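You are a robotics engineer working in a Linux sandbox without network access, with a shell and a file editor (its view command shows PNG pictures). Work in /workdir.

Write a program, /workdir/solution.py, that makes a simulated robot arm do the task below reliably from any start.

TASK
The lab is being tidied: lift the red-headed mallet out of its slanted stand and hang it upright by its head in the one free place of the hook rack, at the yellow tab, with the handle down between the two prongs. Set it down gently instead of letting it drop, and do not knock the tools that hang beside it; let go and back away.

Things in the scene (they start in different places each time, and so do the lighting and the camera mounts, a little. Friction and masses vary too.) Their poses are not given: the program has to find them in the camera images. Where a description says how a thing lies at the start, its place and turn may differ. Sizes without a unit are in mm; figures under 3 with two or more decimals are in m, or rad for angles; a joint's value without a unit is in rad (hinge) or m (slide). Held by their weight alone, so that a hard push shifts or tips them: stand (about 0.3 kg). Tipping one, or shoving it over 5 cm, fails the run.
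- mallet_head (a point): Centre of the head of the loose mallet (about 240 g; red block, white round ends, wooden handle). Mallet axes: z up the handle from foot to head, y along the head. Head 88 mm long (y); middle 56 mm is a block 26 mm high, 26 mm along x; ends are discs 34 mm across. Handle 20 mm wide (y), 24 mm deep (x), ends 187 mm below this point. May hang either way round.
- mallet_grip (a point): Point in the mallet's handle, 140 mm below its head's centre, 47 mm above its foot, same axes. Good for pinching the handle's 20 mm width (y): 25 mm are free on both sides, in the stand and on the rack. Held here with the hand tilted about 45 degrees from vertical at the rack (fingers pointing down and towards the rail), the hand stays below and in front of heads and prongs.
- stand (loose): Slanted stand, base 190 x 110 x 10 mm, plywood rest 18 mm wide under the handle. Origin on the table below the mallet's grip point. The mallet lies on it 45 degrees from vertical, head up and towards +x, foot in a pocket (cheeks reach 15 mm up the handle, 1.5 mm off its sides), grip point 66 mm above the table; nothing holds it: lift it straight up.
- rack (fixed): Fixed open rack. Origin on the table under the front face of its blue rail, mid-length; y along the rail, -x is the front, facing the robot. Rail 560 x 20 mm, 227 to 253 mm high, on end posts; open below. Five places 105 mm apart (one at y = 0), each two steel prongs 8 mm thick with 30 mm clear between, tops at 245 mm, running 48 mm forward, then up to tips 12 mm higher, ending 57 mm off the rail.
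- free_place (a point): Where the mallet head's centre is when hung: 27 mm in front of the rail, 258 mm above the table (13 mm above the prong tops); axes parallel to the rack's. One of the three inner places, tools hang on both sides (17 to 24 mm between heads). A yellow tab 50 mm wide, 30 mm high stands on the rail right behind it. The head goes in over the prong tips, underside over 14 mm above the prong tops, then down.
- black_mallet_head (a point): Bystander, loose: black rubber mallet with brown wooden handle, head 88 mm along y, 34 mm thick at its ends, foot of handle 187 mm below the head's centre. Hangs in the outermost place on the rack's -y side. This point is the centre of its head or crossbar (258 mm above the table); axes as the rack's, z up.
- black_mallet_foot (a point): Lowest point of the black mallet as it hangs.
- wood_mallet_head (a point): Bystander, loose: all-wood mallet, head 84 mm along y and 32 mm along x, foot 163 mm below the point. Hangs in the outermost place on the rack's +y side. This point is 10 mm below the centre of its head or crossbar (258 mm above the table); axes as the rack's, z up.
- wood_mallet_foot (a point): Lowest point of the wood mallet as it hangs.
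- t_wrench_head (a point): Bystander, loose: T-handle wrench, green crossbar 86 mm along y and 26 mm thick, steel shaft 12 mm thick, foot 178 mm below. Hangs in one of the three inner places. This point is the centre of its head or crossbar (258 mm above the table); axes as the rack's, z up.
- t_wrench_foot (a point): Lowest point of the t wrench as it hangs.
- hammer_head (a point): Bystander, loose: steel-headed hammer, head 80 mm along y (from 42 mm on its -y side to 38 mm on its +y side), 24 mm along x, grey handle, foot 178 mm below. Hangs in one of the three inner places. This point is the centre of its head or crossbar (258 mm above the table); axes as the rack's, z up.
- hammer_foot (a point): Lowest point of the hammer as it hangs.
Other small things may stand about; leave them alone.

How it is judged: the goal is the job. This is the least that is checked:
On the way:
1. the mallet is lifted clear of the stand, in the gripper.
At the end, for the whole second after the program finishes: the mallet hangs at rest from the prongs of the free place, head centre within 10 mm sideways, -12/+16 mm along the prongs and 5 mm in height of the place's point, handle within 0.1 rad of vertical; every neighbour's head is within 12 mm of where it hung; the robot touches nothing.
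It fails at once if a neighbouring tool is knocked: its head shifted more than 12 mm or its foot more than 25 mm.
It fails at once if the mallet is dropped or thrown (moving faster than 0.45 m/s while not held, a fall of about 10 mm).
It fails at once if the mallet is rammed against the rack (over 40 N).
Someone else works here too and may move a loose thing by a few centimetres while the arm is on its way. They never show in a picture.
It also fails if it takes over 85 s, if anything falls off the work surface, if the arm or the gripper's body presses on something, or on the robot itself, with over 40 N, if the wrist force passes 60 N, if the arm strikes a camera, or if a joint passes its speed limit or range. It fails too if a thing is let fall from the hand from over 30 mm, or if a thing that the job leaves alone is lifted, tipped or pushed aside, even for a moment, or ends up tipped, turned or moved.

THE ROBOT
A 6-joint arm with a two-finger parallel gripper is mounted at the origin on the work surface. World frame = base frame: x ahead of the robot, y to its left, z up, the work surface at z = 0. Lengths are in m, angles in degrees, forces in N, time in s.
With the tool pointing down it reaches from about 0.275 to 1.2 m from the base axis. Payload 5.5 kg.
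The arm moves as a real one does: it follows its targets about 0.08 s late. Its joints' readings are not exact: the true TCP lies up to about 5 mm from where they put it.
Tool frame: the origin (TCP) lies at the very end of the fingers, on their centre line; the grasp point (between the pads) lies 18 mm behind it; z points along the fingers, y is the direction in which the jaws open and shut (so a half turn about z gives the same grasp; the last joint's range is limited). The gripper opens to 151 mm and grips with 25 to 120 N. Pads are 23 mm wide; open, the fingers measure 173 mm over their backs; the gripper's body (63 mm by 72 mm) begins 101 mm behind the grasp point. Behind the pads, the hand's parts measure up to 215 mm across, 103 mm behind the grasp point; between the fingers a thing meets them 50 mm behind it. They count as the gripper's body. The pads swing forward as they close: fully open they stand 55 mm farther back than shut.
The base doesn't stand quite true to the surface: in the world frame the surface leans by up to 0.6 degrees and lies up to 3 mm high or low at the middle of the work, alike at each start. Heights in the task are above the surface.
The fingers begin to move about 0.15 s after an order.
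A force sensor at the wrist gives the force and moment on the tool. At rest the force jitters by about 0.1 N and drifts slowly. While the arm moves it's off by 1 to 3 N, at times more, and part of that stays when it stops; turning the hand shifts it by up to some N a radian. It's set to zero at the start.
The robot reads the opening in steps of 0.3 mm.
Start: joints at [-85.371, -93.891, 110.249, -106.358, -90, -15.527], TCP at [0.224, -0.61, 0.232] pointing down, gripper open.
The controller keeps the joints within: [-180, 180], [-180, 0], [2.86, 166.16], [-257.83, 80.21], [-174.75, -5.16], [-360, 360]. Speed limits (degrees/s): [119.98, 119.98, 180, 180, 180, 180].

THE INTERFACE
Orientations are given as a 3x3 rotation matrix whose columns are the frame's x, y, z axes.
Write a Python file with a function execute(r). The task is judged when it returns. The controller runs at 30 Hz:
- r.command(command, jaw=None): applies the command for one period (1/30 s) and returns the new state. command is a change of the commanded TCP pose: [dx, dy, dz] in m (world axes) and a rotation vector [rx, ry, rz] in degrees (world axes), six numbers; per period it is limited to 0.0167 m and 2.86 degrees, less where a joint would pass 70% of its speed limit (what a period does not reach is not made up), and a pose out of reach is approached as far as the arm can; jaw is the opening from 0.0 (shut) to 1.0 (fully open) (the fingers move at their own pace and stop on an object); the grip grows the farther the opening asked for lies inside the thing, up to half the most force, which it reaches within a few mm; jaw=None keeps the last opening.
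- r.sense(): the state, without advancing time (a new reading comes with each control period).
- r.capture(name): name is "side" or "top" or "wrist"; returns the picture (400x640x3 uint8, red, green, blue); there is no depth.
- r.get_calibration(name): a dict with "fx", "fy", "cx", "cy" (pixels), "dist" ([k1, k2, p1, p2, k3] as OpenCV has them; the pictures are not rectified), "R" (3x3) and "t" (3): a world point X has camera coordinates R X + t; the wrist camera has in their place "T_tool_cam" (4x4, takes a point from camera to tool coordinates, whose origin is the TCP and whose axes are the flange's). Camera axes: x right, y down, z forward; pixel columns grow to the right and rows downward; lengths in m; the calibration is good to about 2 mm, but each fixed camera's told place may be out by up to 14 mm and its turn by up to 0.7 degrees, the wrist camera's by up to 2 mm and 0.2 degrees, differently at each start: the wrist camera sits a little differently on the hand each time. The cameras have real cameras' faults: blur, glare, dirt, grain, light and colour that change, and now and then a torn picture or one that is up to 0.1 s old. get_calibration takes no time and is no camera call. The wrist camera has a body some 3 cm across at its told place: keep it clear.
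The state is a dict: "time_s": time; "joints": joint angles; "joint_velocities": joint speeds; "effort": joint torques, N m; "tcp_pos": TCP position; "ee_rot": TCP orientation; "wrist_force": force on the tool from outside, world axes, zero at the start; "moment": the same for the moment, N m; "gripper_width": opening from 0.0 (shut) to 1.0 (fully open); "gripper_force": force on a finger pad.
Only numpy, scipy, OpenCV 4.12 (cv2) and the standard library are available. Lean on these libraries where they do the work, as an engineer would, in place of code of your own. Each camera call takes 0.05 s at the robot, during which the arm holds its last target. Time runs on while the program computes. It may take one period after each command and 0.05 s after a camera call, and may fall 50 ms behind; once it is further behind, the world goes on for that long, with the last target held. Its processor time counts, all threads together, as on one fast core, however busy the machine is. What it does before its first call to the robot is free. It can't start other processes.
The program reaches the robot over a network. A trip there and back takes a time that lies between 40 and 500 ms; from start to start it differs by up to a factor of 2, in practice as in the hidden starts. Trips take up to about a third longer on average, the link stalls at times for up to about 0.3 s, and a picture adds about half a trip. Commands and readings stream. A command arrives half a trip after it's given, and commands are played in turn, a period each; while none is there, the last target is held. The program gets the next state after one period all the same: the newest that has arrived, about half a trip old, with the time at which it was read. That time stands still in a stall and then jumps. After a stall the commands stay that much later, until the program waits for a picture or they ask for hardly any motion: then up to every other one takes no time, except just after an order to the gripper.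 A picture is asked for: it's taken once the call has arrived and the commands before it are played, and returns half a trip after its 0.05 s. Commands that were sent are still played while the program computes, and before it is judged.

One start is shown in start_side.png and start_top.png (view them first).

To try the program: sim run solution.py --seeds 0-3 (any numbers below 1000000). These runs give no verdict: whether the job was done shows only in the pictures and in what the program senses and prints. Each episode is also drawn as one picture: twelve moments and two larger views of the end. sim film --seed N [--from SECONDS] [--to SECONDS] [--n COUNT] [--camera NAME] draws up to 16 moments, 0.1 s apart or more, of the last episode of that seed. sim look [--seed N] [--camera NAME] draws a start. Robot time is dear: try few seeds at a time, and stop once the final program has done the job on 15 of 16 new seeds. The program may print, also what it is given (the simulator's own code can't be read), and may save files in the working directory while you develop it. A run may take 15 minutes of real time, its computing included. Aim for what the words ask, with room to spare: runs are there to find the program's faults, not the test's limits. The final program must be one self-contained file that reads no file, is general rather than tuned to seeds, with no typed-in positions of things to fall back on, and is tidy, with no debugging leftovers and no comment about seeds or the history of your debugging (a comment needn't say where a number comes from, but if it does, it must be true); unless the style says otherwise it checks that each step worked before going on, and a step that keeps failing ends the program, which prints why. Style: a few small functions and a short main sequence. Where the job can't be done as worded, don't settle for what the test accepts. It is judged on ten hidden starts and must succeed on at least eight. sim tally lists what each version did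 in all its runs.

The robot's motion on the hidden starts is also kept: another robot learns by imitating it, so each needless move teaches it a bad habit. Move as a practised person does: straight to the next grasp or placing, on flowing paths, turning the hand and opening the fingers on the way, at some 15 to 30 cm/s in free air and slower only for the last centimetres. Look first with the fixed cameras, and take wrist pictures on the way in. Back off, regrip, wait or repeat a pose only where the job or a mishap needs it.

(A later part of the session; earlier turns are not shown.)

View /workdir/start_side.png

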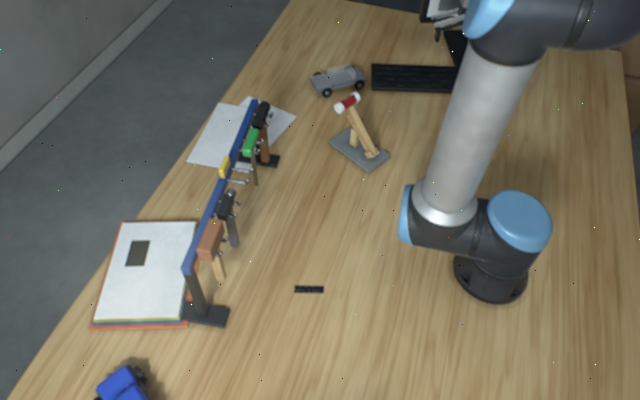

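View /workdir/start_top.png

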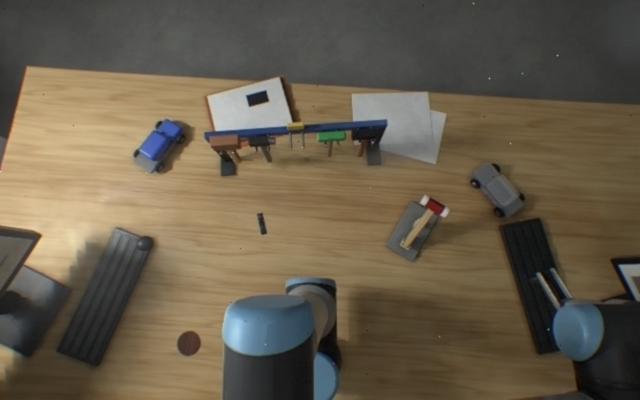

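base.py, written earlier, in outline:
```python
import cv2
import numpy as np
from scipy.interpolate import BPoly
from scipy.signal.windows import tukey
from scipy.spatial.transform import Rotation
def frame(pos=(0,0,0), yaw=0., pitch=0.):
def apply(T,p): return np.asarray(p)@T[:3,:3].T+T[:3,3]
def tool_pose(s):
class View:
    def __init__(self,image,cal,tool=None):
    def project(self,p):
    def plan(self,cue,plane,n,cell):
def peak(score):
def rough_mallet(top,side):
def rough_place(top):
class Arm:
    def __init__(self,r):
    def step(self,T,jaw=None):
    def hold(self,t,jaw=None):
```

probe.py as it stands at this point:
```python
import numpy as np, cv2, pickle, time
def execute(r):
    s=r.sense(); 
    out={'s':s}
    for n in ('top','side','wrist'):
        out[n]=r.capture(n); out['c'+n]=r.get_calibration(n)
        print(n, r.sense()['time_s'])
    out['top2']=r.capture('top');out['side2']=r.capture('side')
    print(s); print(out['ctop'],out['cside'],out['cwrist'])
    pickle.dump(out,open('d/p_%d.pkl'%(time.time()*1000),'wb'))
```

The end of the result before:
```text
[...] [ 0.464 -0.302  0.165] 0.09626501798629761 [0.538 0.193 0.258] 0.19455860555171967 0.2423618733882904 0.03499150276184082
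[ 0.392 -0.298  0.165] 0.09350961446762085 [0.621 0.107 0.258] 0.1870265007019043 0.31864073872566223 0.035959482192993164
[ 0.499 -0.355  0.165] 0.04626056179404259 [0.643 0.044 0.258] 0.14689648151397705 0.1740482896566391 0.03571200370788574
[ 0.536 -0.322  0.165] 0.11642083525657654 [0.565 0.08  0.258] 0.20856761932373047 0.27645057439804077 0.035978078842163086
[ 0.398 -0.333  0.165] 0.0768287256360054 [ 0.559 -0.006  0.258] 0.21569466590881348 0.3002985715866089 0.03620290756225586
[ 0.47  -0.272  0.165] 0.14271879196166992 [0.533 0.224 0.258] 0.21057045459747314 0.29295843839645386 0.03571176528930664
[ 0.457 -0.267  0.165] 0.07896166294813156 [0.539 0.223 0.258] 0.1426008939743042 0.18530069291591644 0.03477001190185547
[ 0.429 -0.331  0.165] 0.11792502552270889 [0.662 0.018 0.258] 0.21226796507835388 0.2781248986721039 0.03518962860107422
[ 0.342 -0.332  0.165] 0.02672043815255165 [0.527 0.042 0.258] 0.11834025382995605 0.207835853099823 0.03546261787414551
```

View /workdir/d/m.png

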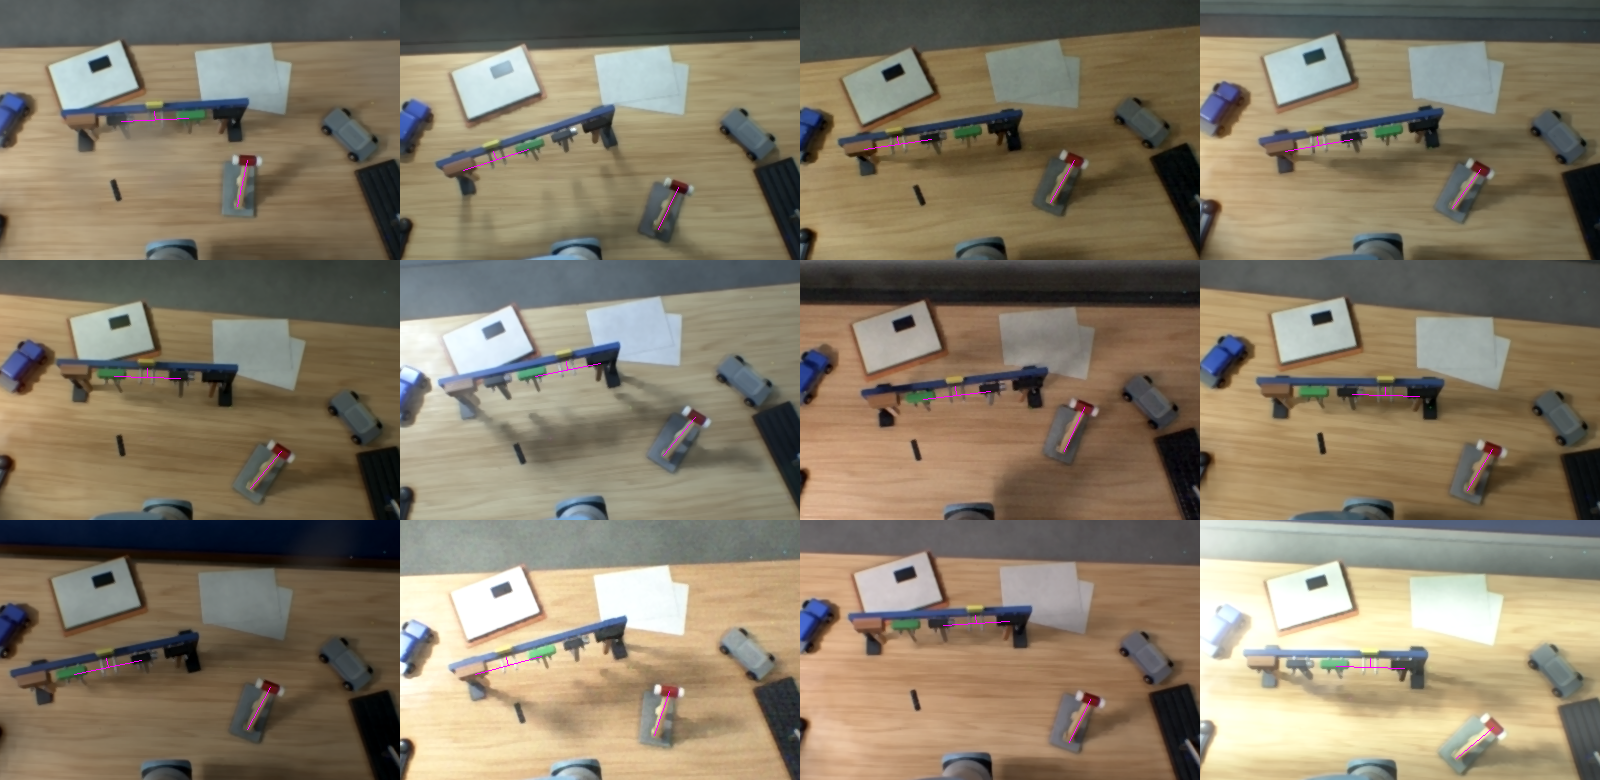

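```bash
cd /workdir; cat > kin.py <<'E'
import numpy as np
def chain(q,d=(.1807,0,0,.17415,.11985,.11655),a=(0,-.6127,-.57155,0,0,0)):
    al=np.radians([90,0,0,90,-90,0]); T=np.diag([-1.,-1,1,1]); out=[]
    for t,dd,aa,l in zip(np.radians(q),d,a,al):
        c,s=np.cos(t),np.sin(t)
        T=T@np.array([[c,-s*np.cos(l),s*np.sin(l),aa*c],[s,c*np.cos(l),-c*np.sin(l),aa*s],[0,np.sin(l),np.cos(l),dd],[0,0,0,1]]); out.append(T)
    return out
if __name__=='__main__':
    q=[-85.371,-93.891,110.249,-106.358,-90,-15.527]
    print(chain(q)[-1].round(4))
    print(chain(q,(.1273,0,0,.163941,.1157,.0922),(0,-.612,-.5723,0,0,0))[-1].round(4))
E
python3 kin.py; python3 -c "
from base import *
import pickle,glob
for f in sorted(glob.glob('d/p_*')):
    p=pickle.load(open(f,'rb')); t=View(p['top'],p['ctop']); s=View(p['side'],p['cside']); print(rough_place(t)[0].round(3),rough_mallet(t,s)[0].round(3))
    for c in ('ctop','cside'): print(-p[c]['R'].T@p[c]['t'])
"
```

```text
[[-0.9388 -0.3446  0.      0.2242]
 [-0.3446  0.9388 -0.     -0.6106]
 [-0.     -0.     -1.      0.5145]
 [ 0.      0.      0.      1.    ]]
[[-0.9388 -0.3446  0.      0.2137]
 [-0.3446  0.9388 -0.     -0.608 ]
 [-0.     -0.     -1.      0.4845]
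 [ 0.      0.      0.      1.    ]]
[[ 0.964 -0.267  0.     0.497]
 [ 0.267  0.964  0.     0.26 ]
 [ 0.     0.     1.     0.258]
 [ 0.     0.     0.     1.   ]] [[ 0.665  0.34   0.665  0.405]
 [-0.24   0.94  -0.24  -0.291]
 [-0.707  0.     0.707  0.165]
 [ 0.     0.     0.     1.   ]]
[0.25913171 0.01588926 1.30224163]
[0.26594    0.79622289 1.14532187]
[[ 0.999 -0.035  0.     0.624]
 [ 0.035  0.999  0.     0.056]
 [ 0.     0.     1.     0.258]
 [ 0.     0.     0.     1.   ]] [[ 0.696  0.175  0.696  0.512]
 [-0.124  0.985 -0.124 -0.221]
 [-0.707  0.     0.707  0.165]
 [ 0.     0.     0.     1.   ]]
[0.28652665 0.00218223 1.28763102]
[0.26614459 0.78260575 1.13004804]
```

```bash
cd /workdir; rm d/p_*; cat base.py > probe.py; cat >> probe.py <<'E'
import pickle,time
def execute(r):
    arm=Arm(r); shots=[]
    def snap(n):
        im=r.capture(n); s=r.sense(); cal=r.get_calibration(n); shots.append((n,im,cal,s,arm.pose)); return View(im,cal,tool_pose(s))
    top=snap('top'); side=snap('side')
    M,_=rough_mallet(top,side); P,_,_=rough_place(top)
    H=frame((0,0,-.12),0,-np.pi/4)@frame((0,0,-.018))@DOWN
    G=M@H
    arm.move(frame((0,0,.14))@G,jaw=.5); snap('wrist'); arm.hold(.3); snap('wrist')
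    arm.move(frame((0,0,.07))@G); arm.hold(.15); snap('wrist'); snap('top')
    L=P@frame((-.09,0,.06),0,np.radians(20))@H
    arm.move(L,via=[arm.pose[:3,3]+[0,0,.15],L[:3,3]+[0,-.1,0]],jaw=.13); arm.hold(.15); snap('wrist')
    arm.move(P@frame((-.09,0,.04),0,np.radians(12))@H);arm.hold(.15); snap('wrist')
    print(P[:3,3],M[:3,3],arm.state['joints'])
    pickle.dump((shots,arm.log,M,P),open('d/a_%d.pkl'%(abs(M[1,3])*1e4),'wb'))
E
sim run probe.py --seeds 0-2; python3 -c "
import pickle,glob,cv2,numpy as np
rows=[]
for f in sorted(glob.glob('d/a_*')):
    sh,log,M,P=pickle.load(open(f,'rb')); print(f)
    rows.append(np.vstack([sh[i][1][...,::-1] for i in (3,4,6,7)]))
    for s in sh: print(s[0],s[3]['time_s'],((s[3]['tcp_pos']-s[4][:3,3])*1e3).round(2),s[3]['wrist_force'].round(2),s[3]['gripper_width'])
cv2.imwrite('d/m.png',np.hstack(rows))"
```

View /workdir/d/m.png

```text
seed 0: ran (10.56 s)
  peaks (forces smoothed over 0.04 s; joint_speed as a share of its limit): {'wrist_N': 1.95, 'joint_speed': 0.24}
  printed:
    [0.62402535 0.05612769 0.258     ] [ 0.51171997 -0.22116158  0.165     ] [ -26.24493486 -128.43000946  150.82787732 -141.85983391  -75.19288216
      -24.32375528]
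seed 1: ran (11.14 s)
  peaks (forces smoothed over 0.04 s; joint_speed as a share of its limit): {'wrist_N': 2.02, 'joint_speed': 0.47}
  printed:
    [0.49707046 0.25957187 0.258     ] [ 0.40541275 -0.29143905  0.165     ] [-1.17829820e-01 -1.40119706e+02  1.53703278e+02 -1.35245284e+02
     -8.16497413e+01 -1.32419829e+01]
seed 2: ran (10.92 s)
  peaks (forces smoothed over 0.04 s; joint_speed as a share of its limit): {'wrist_N': 1.84, 'joint_speed': 0.36}
  printed:
    [0.57564341 0.23289503 0.258     ] [ 0.49309957 -0.30993737  0.165     ] [   8.35285839 -122.10486253  149.3588887  -149.74687301  -92.61251648
        4.09027134]
seed 0 drawn, picture: /workdir/pics/film_5_0.png
seed 1 drawn, picture: /workdir/pics/film_5_1.png
seed 2 drawn, picture: /workdir/pics/film_5_2.png
3 run
d/a_2211.pkl
top 0.2333 [ 0. -0.  0.] [-0.03 -0.   -0.04] 0.9995888594164458
side 0.5417 [ 0. -0.  0.] [-0.04  0.03 -0.03] 0.9995888594164458
wrist 3.15 [0.01 0.05 0.  ] [-0.77 -0.28 -0.53] 0.4997944297082229
wrist 3.8167 [0. 0. 0.] [-0.82 -0.18 -0.2 ] 0.4997944297082229
wrist 5.2 [-0.    0.   -0.01] [-1.33 -0.23 -0.29] 0.4997944297082229
top 5.5333 [ 0. -0.  0.] [-1.19 -0.31 -0.28] 0.4997944297082229
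wrist 7.7833 [-0.    0.01  0.  ] [-0.81 -0.34 -0.7 ] 0.13053050397877985
wrist 9.1667 [-0. -0. -0.] [-1.15 -0.52 -0.42] 0.13053050397877985
d/a_2914.pkl
top 0.2417 [ 0.  0. -0.] [0.02 0.06 0.06] 0.9995888594164458
side 0.55 [-0. -0.  0.] [-0.02  0.02  0.2 ] 0.9995888594164458
wrist 2.8667 [0.02 0.04 0.02] [ 0.2   0.92 -0.12] 0.4997944297082229
wrist 3.5333 [-0.  0.  0.] [ 0.23  0.77 -0.07] 0.4997944297082229
wrist 4.9667 [-0.  0. -0.] [0.23 0.75 0.03] 0.4997944297082229
top 5.3083 [-0.  0.  0.] [0.26 0.77 0.19] 0.4997944297082229
wrist 8.3583 [-0.02  0.04 -0.01] [0.07 0.92 0.39] 0.13053050397877985
wrist 9.75 [-0. -0. -0.] [-0.07  0.94  0.57] 0.13053050397877985
d/a_3099.pkl
top 0.2167 [ 0. -0. -0.] [-0.02  0.07  0.08] 0.9995888594164458
side 0.5167 [-0. -0.  0.] [-0.05 -0.09 -0.06] 0.9995888594164458
wrist 2.875 [0.02 0.06 0.01] [0.16 0.04 0.02] 0.4997944297082229
wrist 3.5 [-0. -0.  0.] [0.18 0.02 0.11] 0.4997944297082229
wrist 4.8583 [-0.    0.   -0.01] [0.37 0.11 0.12] 0.4997944297082229
top 5.1583 [-0. -0.  0.] [-0.03  0.15  0.29] 0.4997944297082229
wrist 8.1667 [-0.02  0.04 -0.02] [ 0.02 -0.07  0.19] 0.13053050397877985
wrist 9.5167 [-0.01 -0.   -0.02] [-0.29  0.09  0.3 ] 0.13053050397877985
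```

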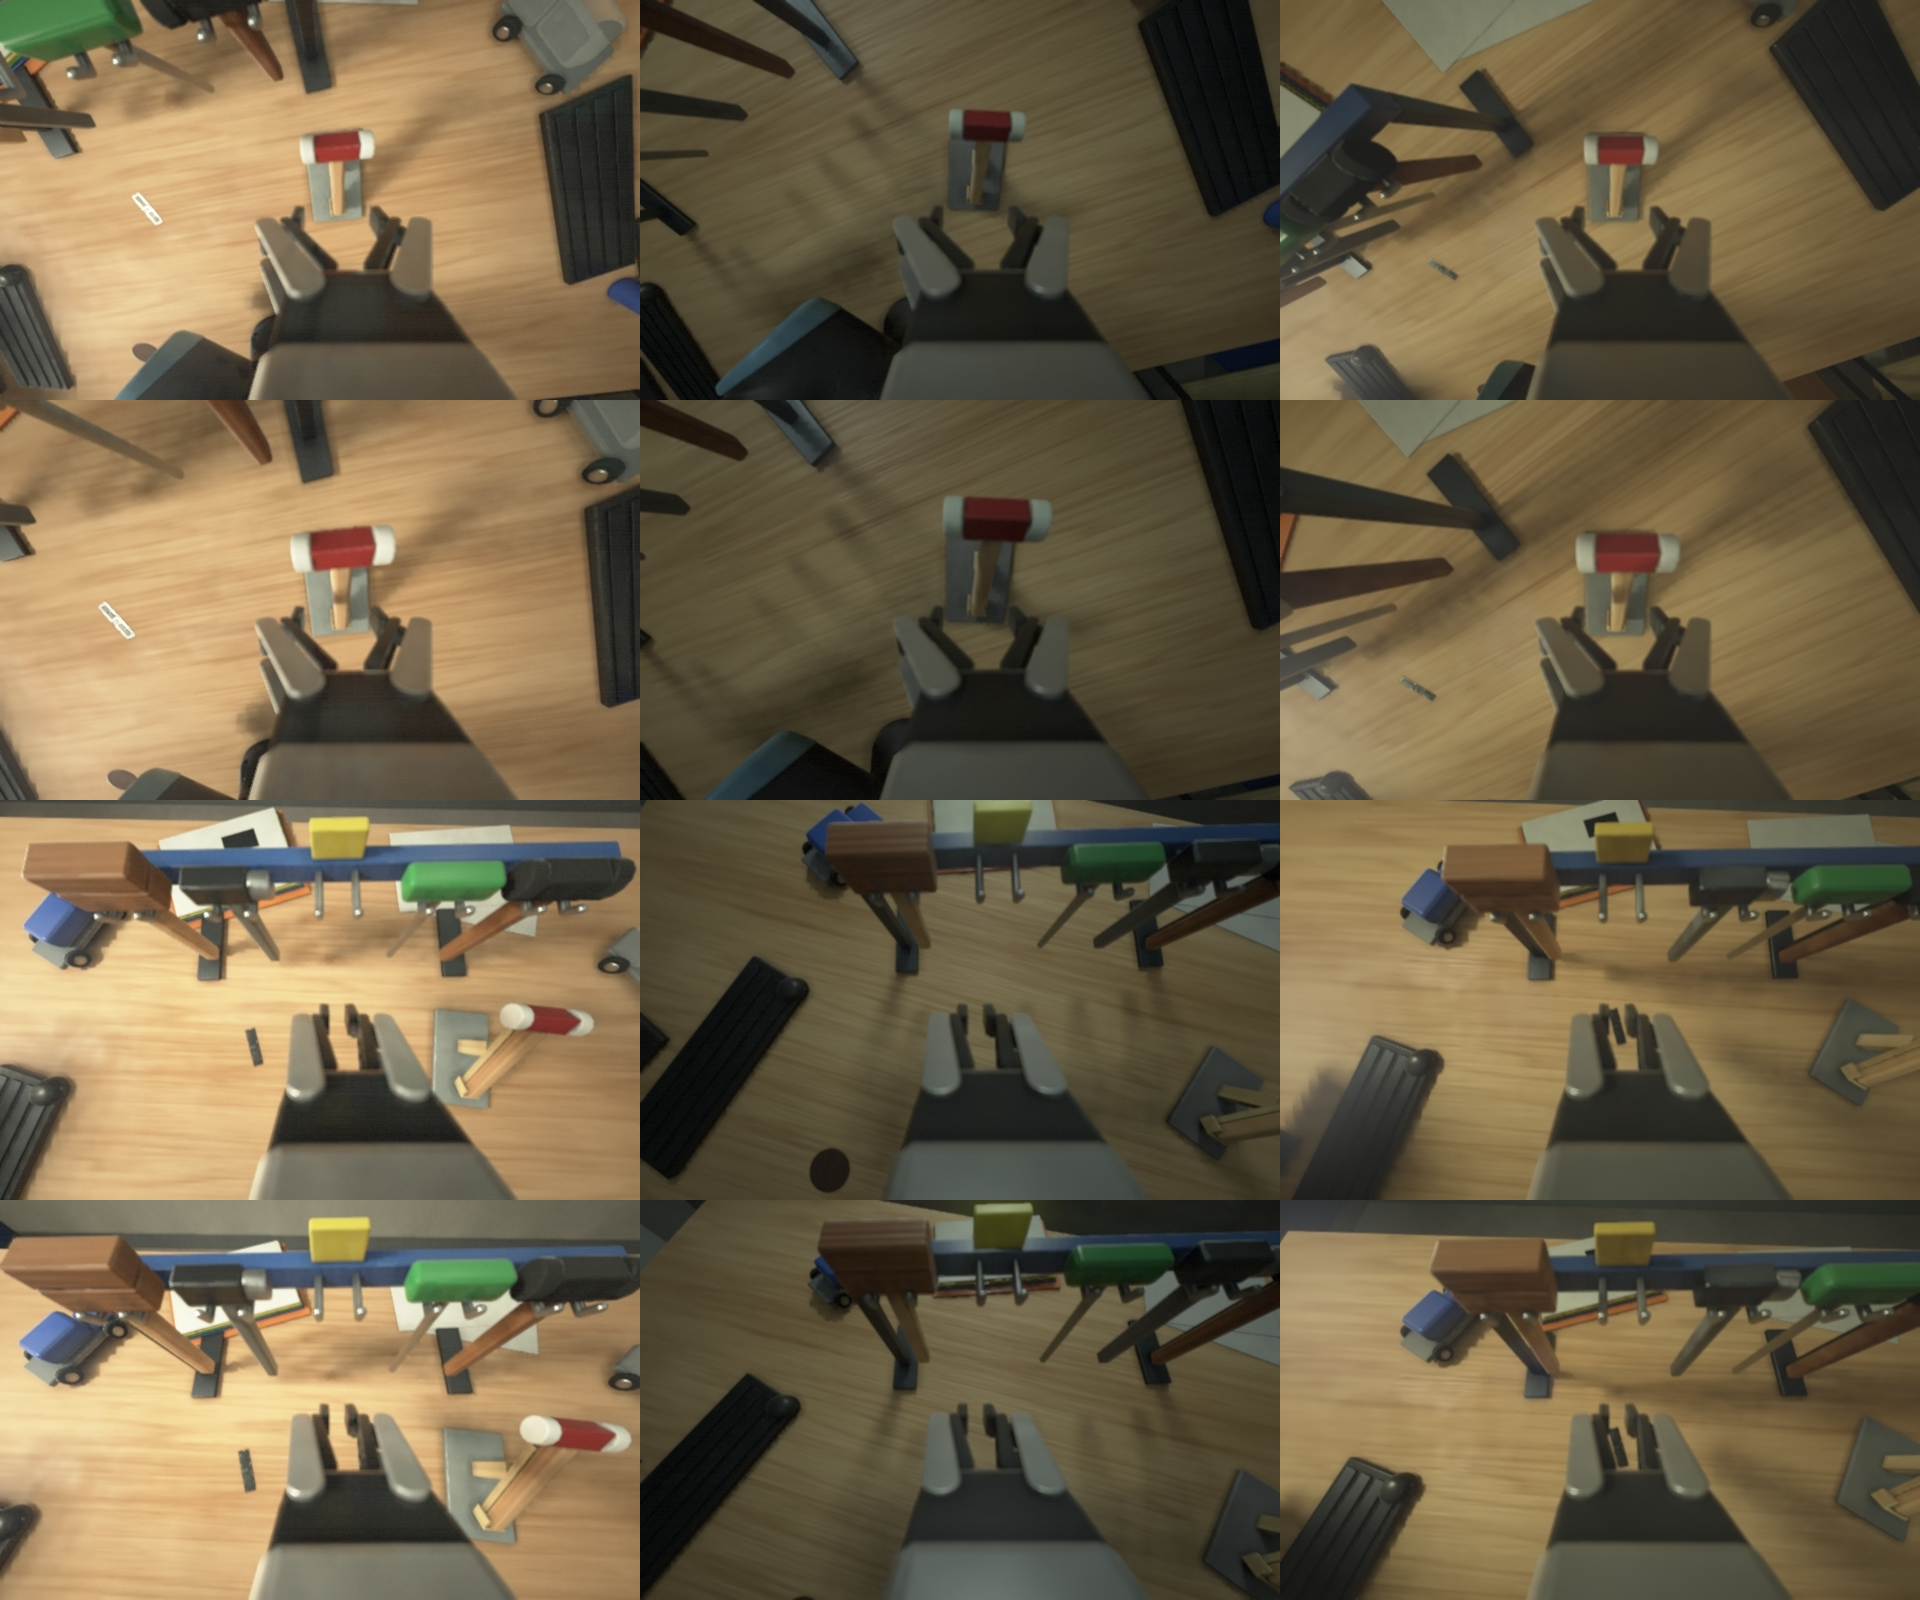

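```bash
cd /workdir; python3 -c "
import pickle,glob,cv2,numpy as np
rows=[]
for f in sorted(glob.glob('d/a_*')):
    sh,log,M,P=pickle.load(open(f,'rb'))
    a=[sh[4][1][90:240,270:420],sh[6][1][0:150,270:420]]
    rows.append(np.vstack([cv2.resize(cv2.convertScaleAbs(x[...,::-1].copy(),alpha=130/x.mean()),None,fx=4,fy=4,interpolation=cv2.INTER_CUBIC) for x in a]))
cv2.imwrite('d/m.png',np.hstack(rows))"
```

View /workdir/d/m.png

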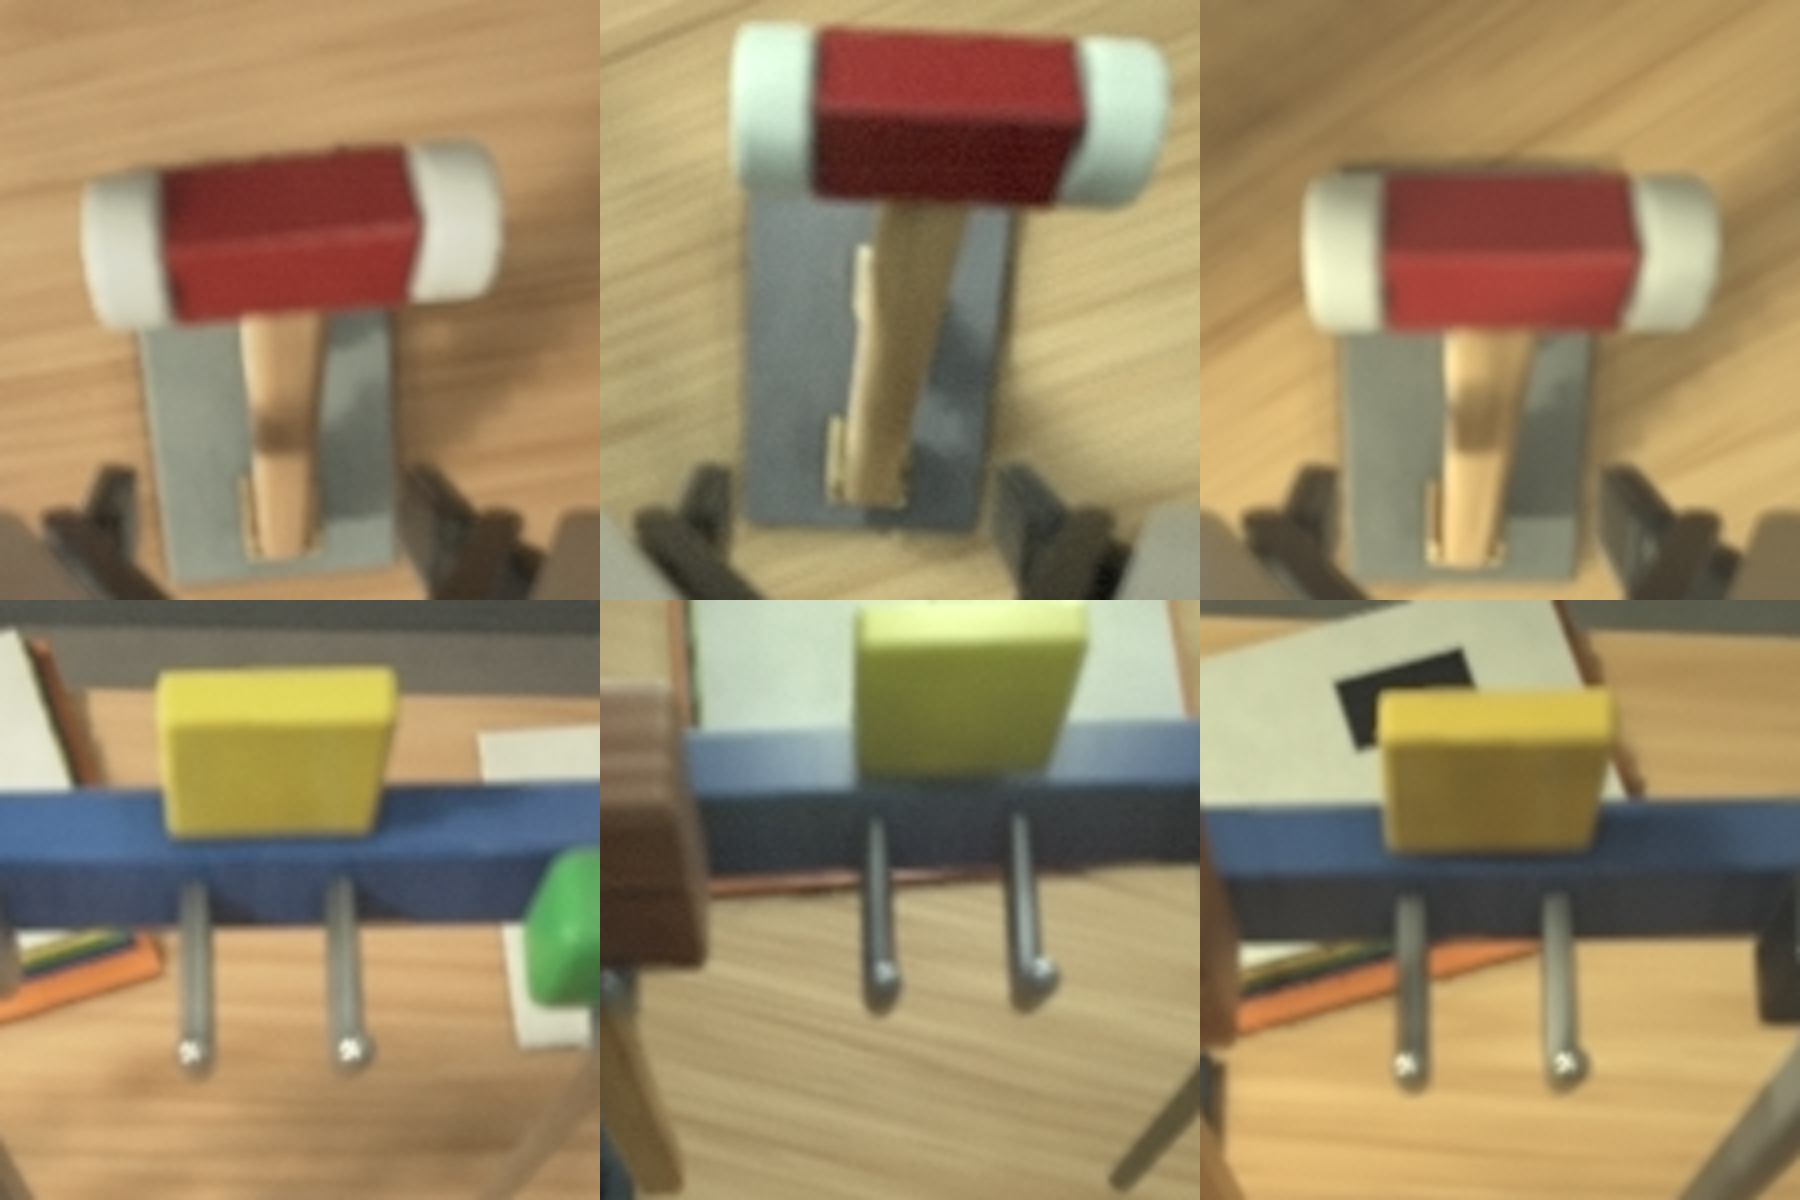

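```bash
cd /workdir; cat > solution.py <<'E'
"""Lift the red-headed mallet out of its stand and hang it at the rack's yellow tab.

The fixed cameras give rough poses. On the way in, the wrist camera refines them by fitting
the outlines of simple solids to the picture's edges. The mallet is set down by touch.
Poses are 4x4 matrices; lengths are in m and angles in rad.
"""
from itertools import product

import cv2
import numpy as np
from scipy.interpolate import BPoly
from scipy.optimize import least_squares
from scipy.signal.windows import tukey
from scipy.spatial.transform import Rotation

cv2.setNumThreads(1)

RATE = 30                 # commands per second
TRIES = 3
STROKE = 0.151            # full opening of the jaws
JAW_OPEN = 0.42           # clears the handle by about 2 cm on each side
HANDLE_WIDTH = 0.020
LEAN = np.pi / 4          # of the mallet in its stand
STAND_HEIGHT = 0.165      # of the head's centre in the stand
PLACE_HEIGHT = 0.258      # of the head's centre on the rack
GRIP_DEPTH = 0.120        # below the head: held here, the wrist camera sees over the head


class Failure(Exception):
    """A step that did not work."""


# ---------------------------------------------------------------- geometry

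def frame(x=0.0, y=0.0, z=0.0, yaw=0.0, pitch=0.0):
    pose = np.eye(4)
    pose[:3, :3] = Rotation.from_euler("ZY", [yaw, pitch]).as_matrix()
    pose[:3, 3] = x, y, z
    return pose


def transform(pose, points):
    return np.asarray(points) @ pose[:3, :3].T + pose[:3, 3]


def heading(pose):
    return np.arctan2(-pose[0, 1], pose[1, 1])


def box(x, y, z, radius):
    """Points spanning a box with rounded edges, given its three ranges in mm."""
    core = list(product(*[(low + radius, high - radius) for low, high in (x, y, z)]))
    ball = np.array([d for d in product(range(-2, 3), repeat=3) if max(np.abs(d)) == 2], float)
    ball *= radius / np.linalg.norm(ball, axis=1, keepdims=True)
    return (np.unique(core, axis=0)[:, None] + ball).reshape(-1, 3) / 1000


def disc(y, radius):
    """Points spanning a disc on the y axis, given in mm."""
    angles = np.linspace(0, 2 * np.pi, 36, endpoint=False)
    return np.array([(radius * np.cos(a), end, radius * np.sin(a)) for a in angles for end in y]) / 1000


# Convex solids, nearest to the wrist camera first: the mallet about its head's centre,
# and the rack about the point where that centre hangs.
MALLET = [box((-13, 13), (-28, 28), (-13, 13), 1), disc((28, 44), 17), disc((-44, -28), 17),
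          box((-12, 12), (-10, 10), (-187, -13), 4)]
NEIGHBOURS = [box((-17, 17), (61, 400), (-20, 25), 1), box((-17, 17), (-400, -61), (-20, 25), 1)]
RACK = [box((32, 42), (-25, 25), (-5, 25), 2),
        box((-24, 27), (15, 23), (-21, -13), 4), box((-24, 27), (-23, -15), (-21, -13), 4),
        box((27, 47), (-175, 175), (-31, -5), 1)]

# The tool in the mallet's frame: straight down in the stand, camera on the side of the head.
GRIP = frame(z=-GRIP_DEPTH)
HOLD = GRIP @ frame(pitch=-LEAN) @ frame(z=-0.016) @ np.diag([1.0, -1.0, -1.0, 1.0])


# ---------------------------------------------------------------- vision

class View:
    """An undistorted picture with its projection and its red, yellow and blue cues."""

    def __init__(self, image, calibration, tool):
        c = calibration
        lens = np.array([[c["fx"], 0, c["cx"]], [0, c["fy"], c["cy"]], [0, 0, 1]])
        if "T_tool_cam" in c:
            self.projection = lens @ np.linalg.inv(tool @ c["T_tool_cam"])[:3]
        else:
            self.projection = lens @ np.c_[c["R"], c["t"]]
        image = cv2.undistort(image, lens, np.asarray(c["dist"]))
        self.rgb = cv2.medianBlur(image, 3).astype(np.float32)
        r, g, b = cv2.split(self.rgb)
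        total = r + g + b + 40
        self.red = (r - g - np.abs(g - b)) / total
        self.yellow = (np.minimum(r, g) - b - np.abs(r - g)) / total
        self.blue = (b - (np.maximum(r, g) + r) / 2) / total

    def project(self, pose, points):
        pixels = transform(self.projection @ pose, points)
        return pixels[:, :2] / pixels[:, 2:]

    def plan(self, cue, plane, reach, cell):
        """Resample a cue onto a frame's xy plane; also give the map from cells to the world."""
        grid = plane @ [[cell, 0, -reach], [0, cell, -reach], [0, 0, 0], [0, 0, 1]]
        size = (round(2 * reach / cell) + 1,) * 2
        flags = cv2.INTER_LINEAR | cv2.WARP_INVERSE_MAP
        return cv2.warpPerspective(cue, self.projection @ grid, size, flags=flags), grid[:3]


def find_patch(view, cue, plane, reach, name):
    """Centre of the most strongly coloured patch on a plane, and the yaw across its length."""
    plan, grid = view.plan(cue, plane, reach, 0.002)
    _, strength, _, (col, row) = cv2.minMaxLoc(cv2.blur(plan, (11, 11)))
    background = max(np.median(plan), 0)
    if strength < background + 0.04:
        raise Failure(f"the {name} is not in the picture")
    _, labels = cv2.connectedComponents(np.uint8(cv2.blur(plan, (3, 3)) > (strength + background) / 2))
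    m = cv2.moments(np.uint8(labels == labels[row, col]))
    centre = grid @ [m["m10"] / m["m00"], m["m01"] / m["m00"], 1]
    return centre, np.arctan2(-2 * m["mu11"], m["mu02"] - m["mu20"]) / 2


def spot_mallet(view, near, reach):
    """Rough pose of the mallet in its stand, from its red block."""
    plane = frame(*near[:2, 3], STAND_HEIGHT + 0.003, heading(near))
    (x, y, _), yaw = find_patch(view, view.red, plane, reach, "mallet's head")
    return frame(x, y, STAND_HEIGHT, heading(near) + yaw, LEAN)


def spot_place(view, near, reach):
    """Rough pose of the free place, from the yellow tab behind it."""
    tab = RACK[0].mean(axis=0)
    plane = near @ frame(*tab)
    centre, _ = find_patch(view, view.yellow, plane, reach, "yellow tab")
    return frame(*centre, heading(near)) @ frame(*-tab)


def survey_mallet(top, side):
    """Search the table for a patch that both fixed cameras show red at the head's height."""
    (above, grid), (beside, _) = (v.plan(v.red, frame(0.55, 0, STAND_HEIGHT), 0.7, 0.004) for v in (top, side))
    above = cv2.blur(above, (7, 7)).clip(0)
    beside = cv2.dilate(cv2.blur(beside, (5, 5)), np.ones((25, 25)))
    cell = cv2.minMaxLoc(above * np.minimum(above, beside))[3]
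    return spot_mallet(top, frame(*grid @ [*cell, 1]), 0.06)


def survey_place(top):
    """Search the table for the long blue rail, then the rail for its tab."""
    candidates = []
    for yaw in np.radians(np.arange(-45, 46, 1.5)):
        blue, grid = top.plan(top.blue, frame(0.65, 0, 0.25, yaw), 0.6, 0.006)
        bar = cv2.blur(blue, (3, 93))
        _, score, _, cell = cv2.minMaxLoc(bar - np.maximum(np.roll(bar, 5, 1), np.roll(bar, -5, 1)))
        candidates.append((score, yaw, *(grid @ [*cell, 1])[:2]))
    score, yaw, x, y = max(candidates)
    if score < 0.04:
        raise Failure("the rack's rail is not in the picture")
    tab = RACK[0].mean(axis=0)
    cue, grid = top.plan(top.yellow - top.blue, frame(x, y, PLACE_HEIGHT + tab[2], yaw), 0.15, 0.003)
    middle = len(cue) // 2
    x, y, _ = grid @ [middle, cv2.blur(cue, (7, 15))[:, middle].argmax(), 1]
    return frame(x, y, PLACE_HEIGHT, yaw) @ frame(-tab[0])


def outline(view, pose, solids, blockers):
    """Points on the visible outlines of solids, with their normals in the picture."""
    hidden = np.ones(view.red.shape, np.uint8)
    hidden[4:-4, 4:-4] = 0
    points, normals = [], []
    for i, (at, solid) in enumerate([*blockers, *((pose, s) for s in solids)]):
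        pixels = view.project(at, solid).astype(np.float32)
        hull = cv2.convexHull(pixels, returnPoints=False)[:, 0]
        if i >= len(blockers):
            ring = np.r_[hull, hull[0]]
            sides = np.diff(pixels[ring], axis=0)
            ends = np.r_[0, np.linalg.norm(sides, axis=1).cumsum()]
            along = np.arange(1, ends[-1], 2.5)
            samples = np.column_stack([np.interp(along, ends, c) for c in solid[ring].T])
            tangent = sides[np.searchsorted(ends, along) - 1]
            col, row = np.clip(view.project(at, samples), 0, np.array(hidden.shape[::-1]) - 1).astype(int).T
            seen = hidden[row, col] == 0
            points.append(samples[seen])
            normals.append((tangent[:, ::-1] * [1, -1] / np.linalg.norm(tangent, axis=1, keepdims=True))[seen])
        polygon = np.int32(pixels[hull].round())
        cv2.fillConvexPoly(hidden, polygon, 1)
        cv2.polylines(hidden, [polygon], True, 1, 6)
    return np.vstack(points), np.vstack(normals)


def nearest_edges(view, pixels, normals, reach):
    """The sharpest colour step within reach of each pixel, along its normal."""
    offsets = np.arange(-reach - 1, reach + 1.01, 0.25)
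    lines = np.float32(pixels[:, None] + offsets[:, None] * normals[:, None])
    colours = cv2.remap(view.rgb, lines, None, cv2.INTER_CUBIC, borderMode=cv2.BORDER_REPLICATE)
    steps = np.linalg.norm(colours[:, 8:] - colours[:, :-8], axis=2)
    offsets = offsets[4:-4]
    best = (steps * np.exp(-0.5 * (offsets / reach) ** 2)).argmax(axis=1)
    weights = (steps - 0.7 * steps[np.arange(len(best)), best, None]).clip(0)
    weights = weights * (np.abs(offsets - offsets[best, None]) <= 1.5) + 1e-9
    return pixels + normals * np.average(offsets * np.ones_like(weights), axis=1, weights=weights)[:, None]


def fit(view, pose_of, unknowns, solids, name, blockers=()):
    """The pose pose_of(*p) at which the solids' outlines lie on the picture's edges."""
    p = np.zeros(unknowns)
    for reach in (7, 5, 3, 3):
        points, normals = outline(view, pose_of(*p), solids, blockers)
        if len(points) < 50:
            raise Failure(f"too little of the {name} is in view")
        edges = nearest_edges(view, view.project(pose_of(*p), points), normals, reach)
        result = least_squares(lambda q: ((view.project(pose_of(*q), points) - edges) * normals).sum(axis=1),
                               p, loss="cauchy", f_scale=reach / 5, x_scale="jac", max_nfev=8)
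        p = result.x
    share = np.mean(np.abs(result.fun) < 1)
    DBG(name, view, pose_of(*p), points, edges, result.fun, p, share)
    if share < 0.55:
        raise Failure(f"the {name} does not match the picture")
    return pose_of(*p)


def fit_standing(view, rough, solids, name, blockers=()):
    """Refine the place and yaw of a thing whose tilt and height above the table are known."""
    def pose_of(x, y, z, yaw):
        return frame(*rough[:3, 3] + [x, y, z], yaw) @ frame(*-rough[:3, 3]) @ rough

    pose = fit(view, pose_of, 4, solids, name, blockers)
    if abs(pose[2, 3] - rough[2, 3]) > 0.015:
        raise Failure(f"the {name} is not at its known height")
    return pose


def fit_held(view, tool):
    """Pose of the mallet in the hand, where it can only slide and swivel between the pads."""
    grip = tool @ np.linalg.inv(HOLD) @ GRIP
    return fit(view, lambda y, z, pitch: grip @ frame(0, y, z, 0, pitch) @ frame(z=GRIP_DEPTH),
               3, MALLET[:3], "held mallet")

def DBG(*a): pass
E
cat > dbg.py <<'E'
import cv2,numpy as np
tiles=[]
def draw(name,view,pose,points,edges,res,p,share):
    px=view.project(pose,points); c=np.median(px,axis=0) if 'mallet' in name else view.project(pose,[[.03,0,-.01]])[0]
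    x0=int(np.clip(c[0]-100,0,440)); y0=int(np.clip(c[1]-65,0,270))
    im=view.rgb[y0:y0+130,x0:x0+200,::-1]; im=cv2.resize(cv2.convertScaleAbs(im.copy(),alpha=120/im.mean()),None,fx=3,fy=3,interpolation=cv2.INTER_CUBIC)
    for a,r in zip(px,res): cv2.circle(im,tuple(np.int32(((a-[x0,y0]+.5)*3-.5).round())),1,(0,255,0) if abs(r)<1 else (255,0,255),-1)
    cv2.putText(im,'%.2f'%share,(5,20),0,.7,(255,255,255),2); tiles.append(im)
    print('  %-12s'%name,(pose[:3,3]*1e3).round(1),'yaw %.2f'%np.degrees(np.arctan2(-pose[0,1],pose[1,1])),'p',(p*1e3).round(1),'share %.2f'%share,len(res))
def save(n=3,f='d/m.png'):
    t=tiles+[tiles[0]*0]*(-len(tiles)%n); cv2.imwrite(f,np.vstack([np.hstack(t[i:i+n]) for i in range(0,len(t),n)]))
E
cat > t3.py <<'E'
import solution as S, dbg, pickle,glob,time,numpy as np
from base import tool_pose
S.DBG=dbg.draw
for f in sorted(glob.glob('d/a_*')):
    sh,log,M,P=pickle.load(open(f,'rb'))
    V=[S.View(s[1],s[2],tool_pose(s[3])) for s in sh]
    M=S.survey_mallet(V[0],V[1]);P=S.survey_place(V[0]);print(f,M[:3,3],np.degrees(S.heading(M)),P[:3,3],np.degrees(S.heading(P)))
    for i in (2,3,4): t=time.time();S.fit_standing(V[i],S.spot_mallet(V[i],M,.12),S.MALLET,'mallet')
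    print(time.time()-t)
    for i in (6,7):
        R=S.spot_place(V[i],P,.08); S.fit_standing(V[i],R,S.RACK,'rack',[(R,n) for n in S.NEIGHBOURS])
    del dbg.tiles[-5:-3]
dbg.save()
E
python3 t3.py
```

View /workdir/d/m.png

```text
d/a_2211.pkl [ 0.51173418 -0.22174051  0.165     ] -7.120512051656809 [0.62943589 0.05948208 0.258     ] 1.5000000000000002
  mallet       [ 502.9 -215.3  164.4] yaw -4.31 p [ 0.3  0.8 -0.6  4.7] share 0.83 143
  mallet       [ 501.  -219.8  164.7] yaw -5.25 p [ 0.5  0.4 -0.3  7.9] share 0.80 143
  mallet       [ 501.1 -220.1  165.5] yaw -4.85 p [ 0.4  1.1  0.5 -7.3] share 0.86 188
0.018419504165649414
  rack         [612.8  56.8 258.6] yaw 3.44 p [-3.9 -1.3  0.6 33.9] share 0.58 223
  rack         [613.4  57.4 257.3] yaw 3.05 p [-4.2 -0.6 -0.7 27.1] share 0.86 224
d/a_2914.pkl [ 0.40622776 -0.2922847   0.165     ] -18.636476551052603 [0.50311061 0.25998751 0.258     ] 16.5
  mallet       [ 414.9 -306.1  164.4] yaw -21.54 p [-0.2  1.  -0.6  7.4] share 0.83 155
  mallet       [ 414.5 -307.4  164.4] yaw -21.92 p [ 0.   1.4 -0.6  4.1] share 0.87 155
  mallet       [ 414.7 -307.5  165.3] yaw -21.85 p [ 0.3  1.9  0.3 19.9] share 0.74 209
0.018155336380004883
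  rack         [512.  243.  253.6] yaw 16.96 p [ 4.7  0.9 -4.4  8. ] share 0.75 193
  rack         [511.9 243.  254.3] yaw 17.12 p [ 6.2  0.5 -3.7 10.9] share 0.60 207
d/a_3099.pkl [ 0.4933562  -0.31007388  0.165     ] -28.579280797661927 [0.58251475 0.23679261 0.258     ] 3.0000000000000004
  mallet       [ 480.  -302.3  163.5] yaw -29.79 p [ 0.5  0.7 -1.5 14.9] share 0.91 139
  mallet       [ 477.5 -306.9  164.7] yaw -30.40 p [ 0.6  1.1 -0.3  6. ] share 0.86 141
  mallet       [ 478.2 -306.9  165.6] yaw -30.34 p [  1.    0.8   0.6 -22.9] share 0.77 185
0.016204357147216797
  rack         [561.6 229.  256.5] yaw 4.87 p [-3.8 -1.4 -1.5 32.6] share 0.68 222
  rack         [561.6 229.5 256.1] yaw 4.01 p [-3.8 -1.  -1.9 17.6] share 0.79 224
```

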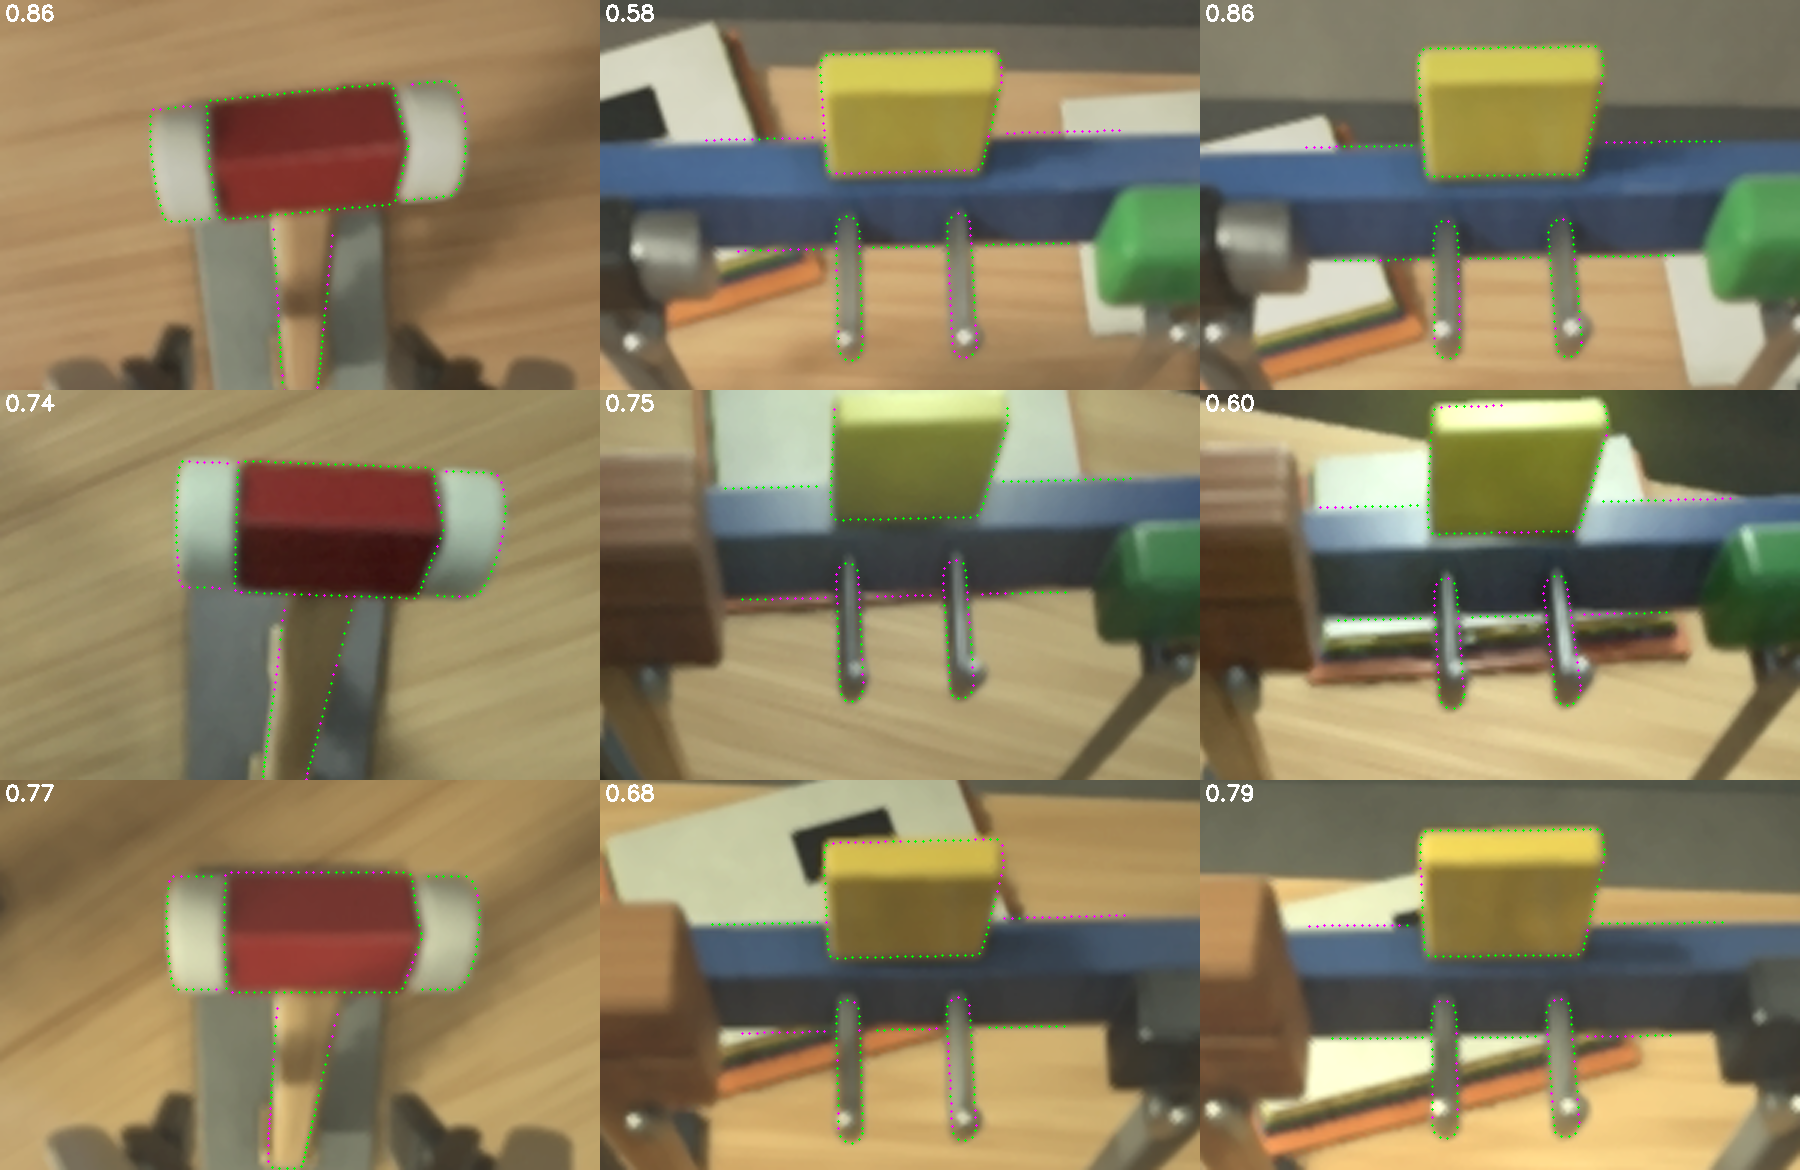

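```bash
cd /workdir; cat > t4.py <<'E'
import solution as S, pickle,glob,time,numpy as np
from base import tool_pose
rec=[]
S.DBG=lambda name,v,pose,pts,e,res,p,share: rec.append((pose[:3,3]*1e3,np.degrees(S.heading(pose)),np.median(np.abs(res)),share))
D=[pickle.load(open(f,'rb')) for f in sorted(glob.glob('d/a_*'))]
S.NEIGHBOURS = [S.box((-17, 17), (61, 400), (-20, 12), 1), S.box((-17, 17), (-400, -61), (-20, 12), 1)]
np.set_printoptions(suppress=True,precision=2,linewidth=200)
for gam in (1,1.6,2.2):
  for tab,rr in (((32,42),1),((31,43),1),((31,43),2),((31,43),3),((30,44),2)):
    S.RACK[0]=S.box(tab,(-25,25),(-5,25),2); S.RACK[3]=S.box((27,47),(-175,175),(-31,-5),rr); rec.clear();mm=[]
    for sh,log,M,P in D:
        for i in (6,7):
            s=sh[i];V=S.View(s[1],s[2],tool_pose(s[3]));V.rgb=V.rgb**gam
            R=S.spot_place(V,P,.08)
            try:S.fit_standing(V,R,S.RACK,'rack',[(R,n) for n in S.NEIGHBOURS])
            except S.Failure: pass
    print(gam,tab,rr,'med %.3f share %.2f'%(np.mean([r[2] for r in rec]),np.mean([r[3] for r in rec])),'z',np.array([r[0][2] for r in rec]),'x',np.array([r[0][0] for r in rec]),np.array([r[1] for r in rec]))
  rec.clear()
  for sh,log,M,P in D:
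        for i in (3,4):
            s=sh[i];V=S.View(s[1],s[2],tool_pose(s[3]));V.rgb=V.rgb**gam
            S.fit_standing(V,S.spot_mallet(V,M,.1),S.MALLET,'m')
  print('  mallet med %.3f share %.2f'%(np.mean([r[2] for r in rec]),np.mean([r[3] for r in rec])),'z',np.array([r[0][2] for r in rec]))
E
python3 t4.py
```

```text
1 (32, 42) 1 med 0.519 share 0.75 z [256.22 257.39 253.04 257.63 256.35 256.09] x [613.94 613.25 512.23 508.8  562.65 561.68] [ 3.18  2.88 17.15 16.7   3.65  4.13]
1 (31, 43) 1 med 0.479 share 0.75 z [253.79 255.79 252.71 257.49 254.29 254.57] x [616.68 615.18 512.76 509.02 564.36 563.61] [ 3.11  2.98 17.1  16.7   3.81  4.23]
1 (31, 43) 2 med 0.371 share 0.82 z [256.92 256.48 253.56 254.55 255.92 255.12] x [613.88 614.11 512.25 511.74 562.64 562.79] [ 3.16  3.33 17.13 17.76  4.11  4.5 ]
1 (31, 43) 3 med 0.365 share 0.82 z [257.83 256.92 255.18 256.21 256.58 255.65] x [613.25 613.49 510.87 509.51 561.97 562.17] [ 3.19  3.61 17.19 17.92  4.41  4.69]
1 (30, 44) 2 med 0.404 share 0.76 z [254.71 255.32 253.54 253.42 254.01 253.74] x [616.01 615.24 512.28 513.21 564.32 564.25] [ 3.17  3.49 17.13 17.81  4.24  4.57]
  mallet med 0.433 share 0.82 z [164.69 165.51 164.47 165.25 164.65 165.57]
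1.6 (32, 42) 1 med 0.473 share 0.76 z [256.81 257.25 253.43 257.86 257.37 256.1 ] x [613.56 613.27 511.87 508.35 561.44 561.58] [ 3.17  2.87 17.2  16.67  3.82  4.25]
1.6 (31, 43) 1 med 0.470 share 0.77 z [255.42 255.78 253.29 257.82 254.61 254.75] x [615.15 615.06 512.07 508.43 564.   563.15] [ 3.14  2.96 17.19 16.67  3.89  4.34]
1.6 (31, 43) 2 med 0.431 share 0.78 z [257.44 256.47 254.41 259.98 255.71 255.31] x [613.43 613.98 511.39 506.   562.81 562.43] [ 3.16  3.31 17.16 16.68  4.22  4.57]
1.6 (31, 43) 3 med 0.433 share 0.81 z [257.77 256.7  255.8  256.68 256.64 255.58] x [613.46 613.71 510.24 508.76 562.07 562.19] [ 3.18  3.59 17.24 17.9   4.41  4.78]
1.6 (30, 44) 2 med 0.496 share 0.73 z [254.62 255.31 254.17 258.67 254.12 254.08] x [616.18 615.08 511.6  507.67 564.18 563.67] [ 3.17  3.47 17.19 16.67  4.34  4.67]
  mallet med 0.484 share 0.78 z [166.19 166.11 165.76 165.95 165.25 165.51]
2.2 (32, 42) 1 med 0.429 share 0.75 z [257.58 257.19 255.39 258.63 257.78 256.27] x [612.94 613.28 509.77 507.18 560.98 561.32] [ 3.18  2.83 17.24 16.63  3.9   4.32]
2.2 (31, 43) 1 med 0.456 share 0.74 z [256.62 255.81 254.07 257.98 255.08 254.82] x [613.96 614.8  511.27 508.1  563.54 562.9 ] [ 3.17  2.97 17.23 16.63  3.96  4.44]
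2.2 (31, 43) 2 med 0.456 share 0.75 z [257.47 256.44 255.9  259.61 255.95 255.31] x [613.44 613.87 509.87 506.33 562.59 562.32] [ 3.17  3.28 17.18 16.62  4.3   4.63]
2.2 (31, 43) 3 med 0.531 share 0.71 z [257.86 256.59 257.07 263.58 257.72 255.43] x [613.53 613.72 509.04 501.48 561.2  562.17] [ 3.18  3.56 17.23 16.63  4.39  4.9 ]
2.2 (30, 44) 2 med 0.538 share 0.68 z [253.08 255.24 254.41 259.78 258.27 254.01] x [617.91 615.01 511.46 506.19 560.79 563.55] [ 3.18  3.46 17.21 16.63  4.    4.79]
  mallet med 0.503 share 0.72 z [166.73 167.08 166.64 166.61 165.07 165.3 ]
```

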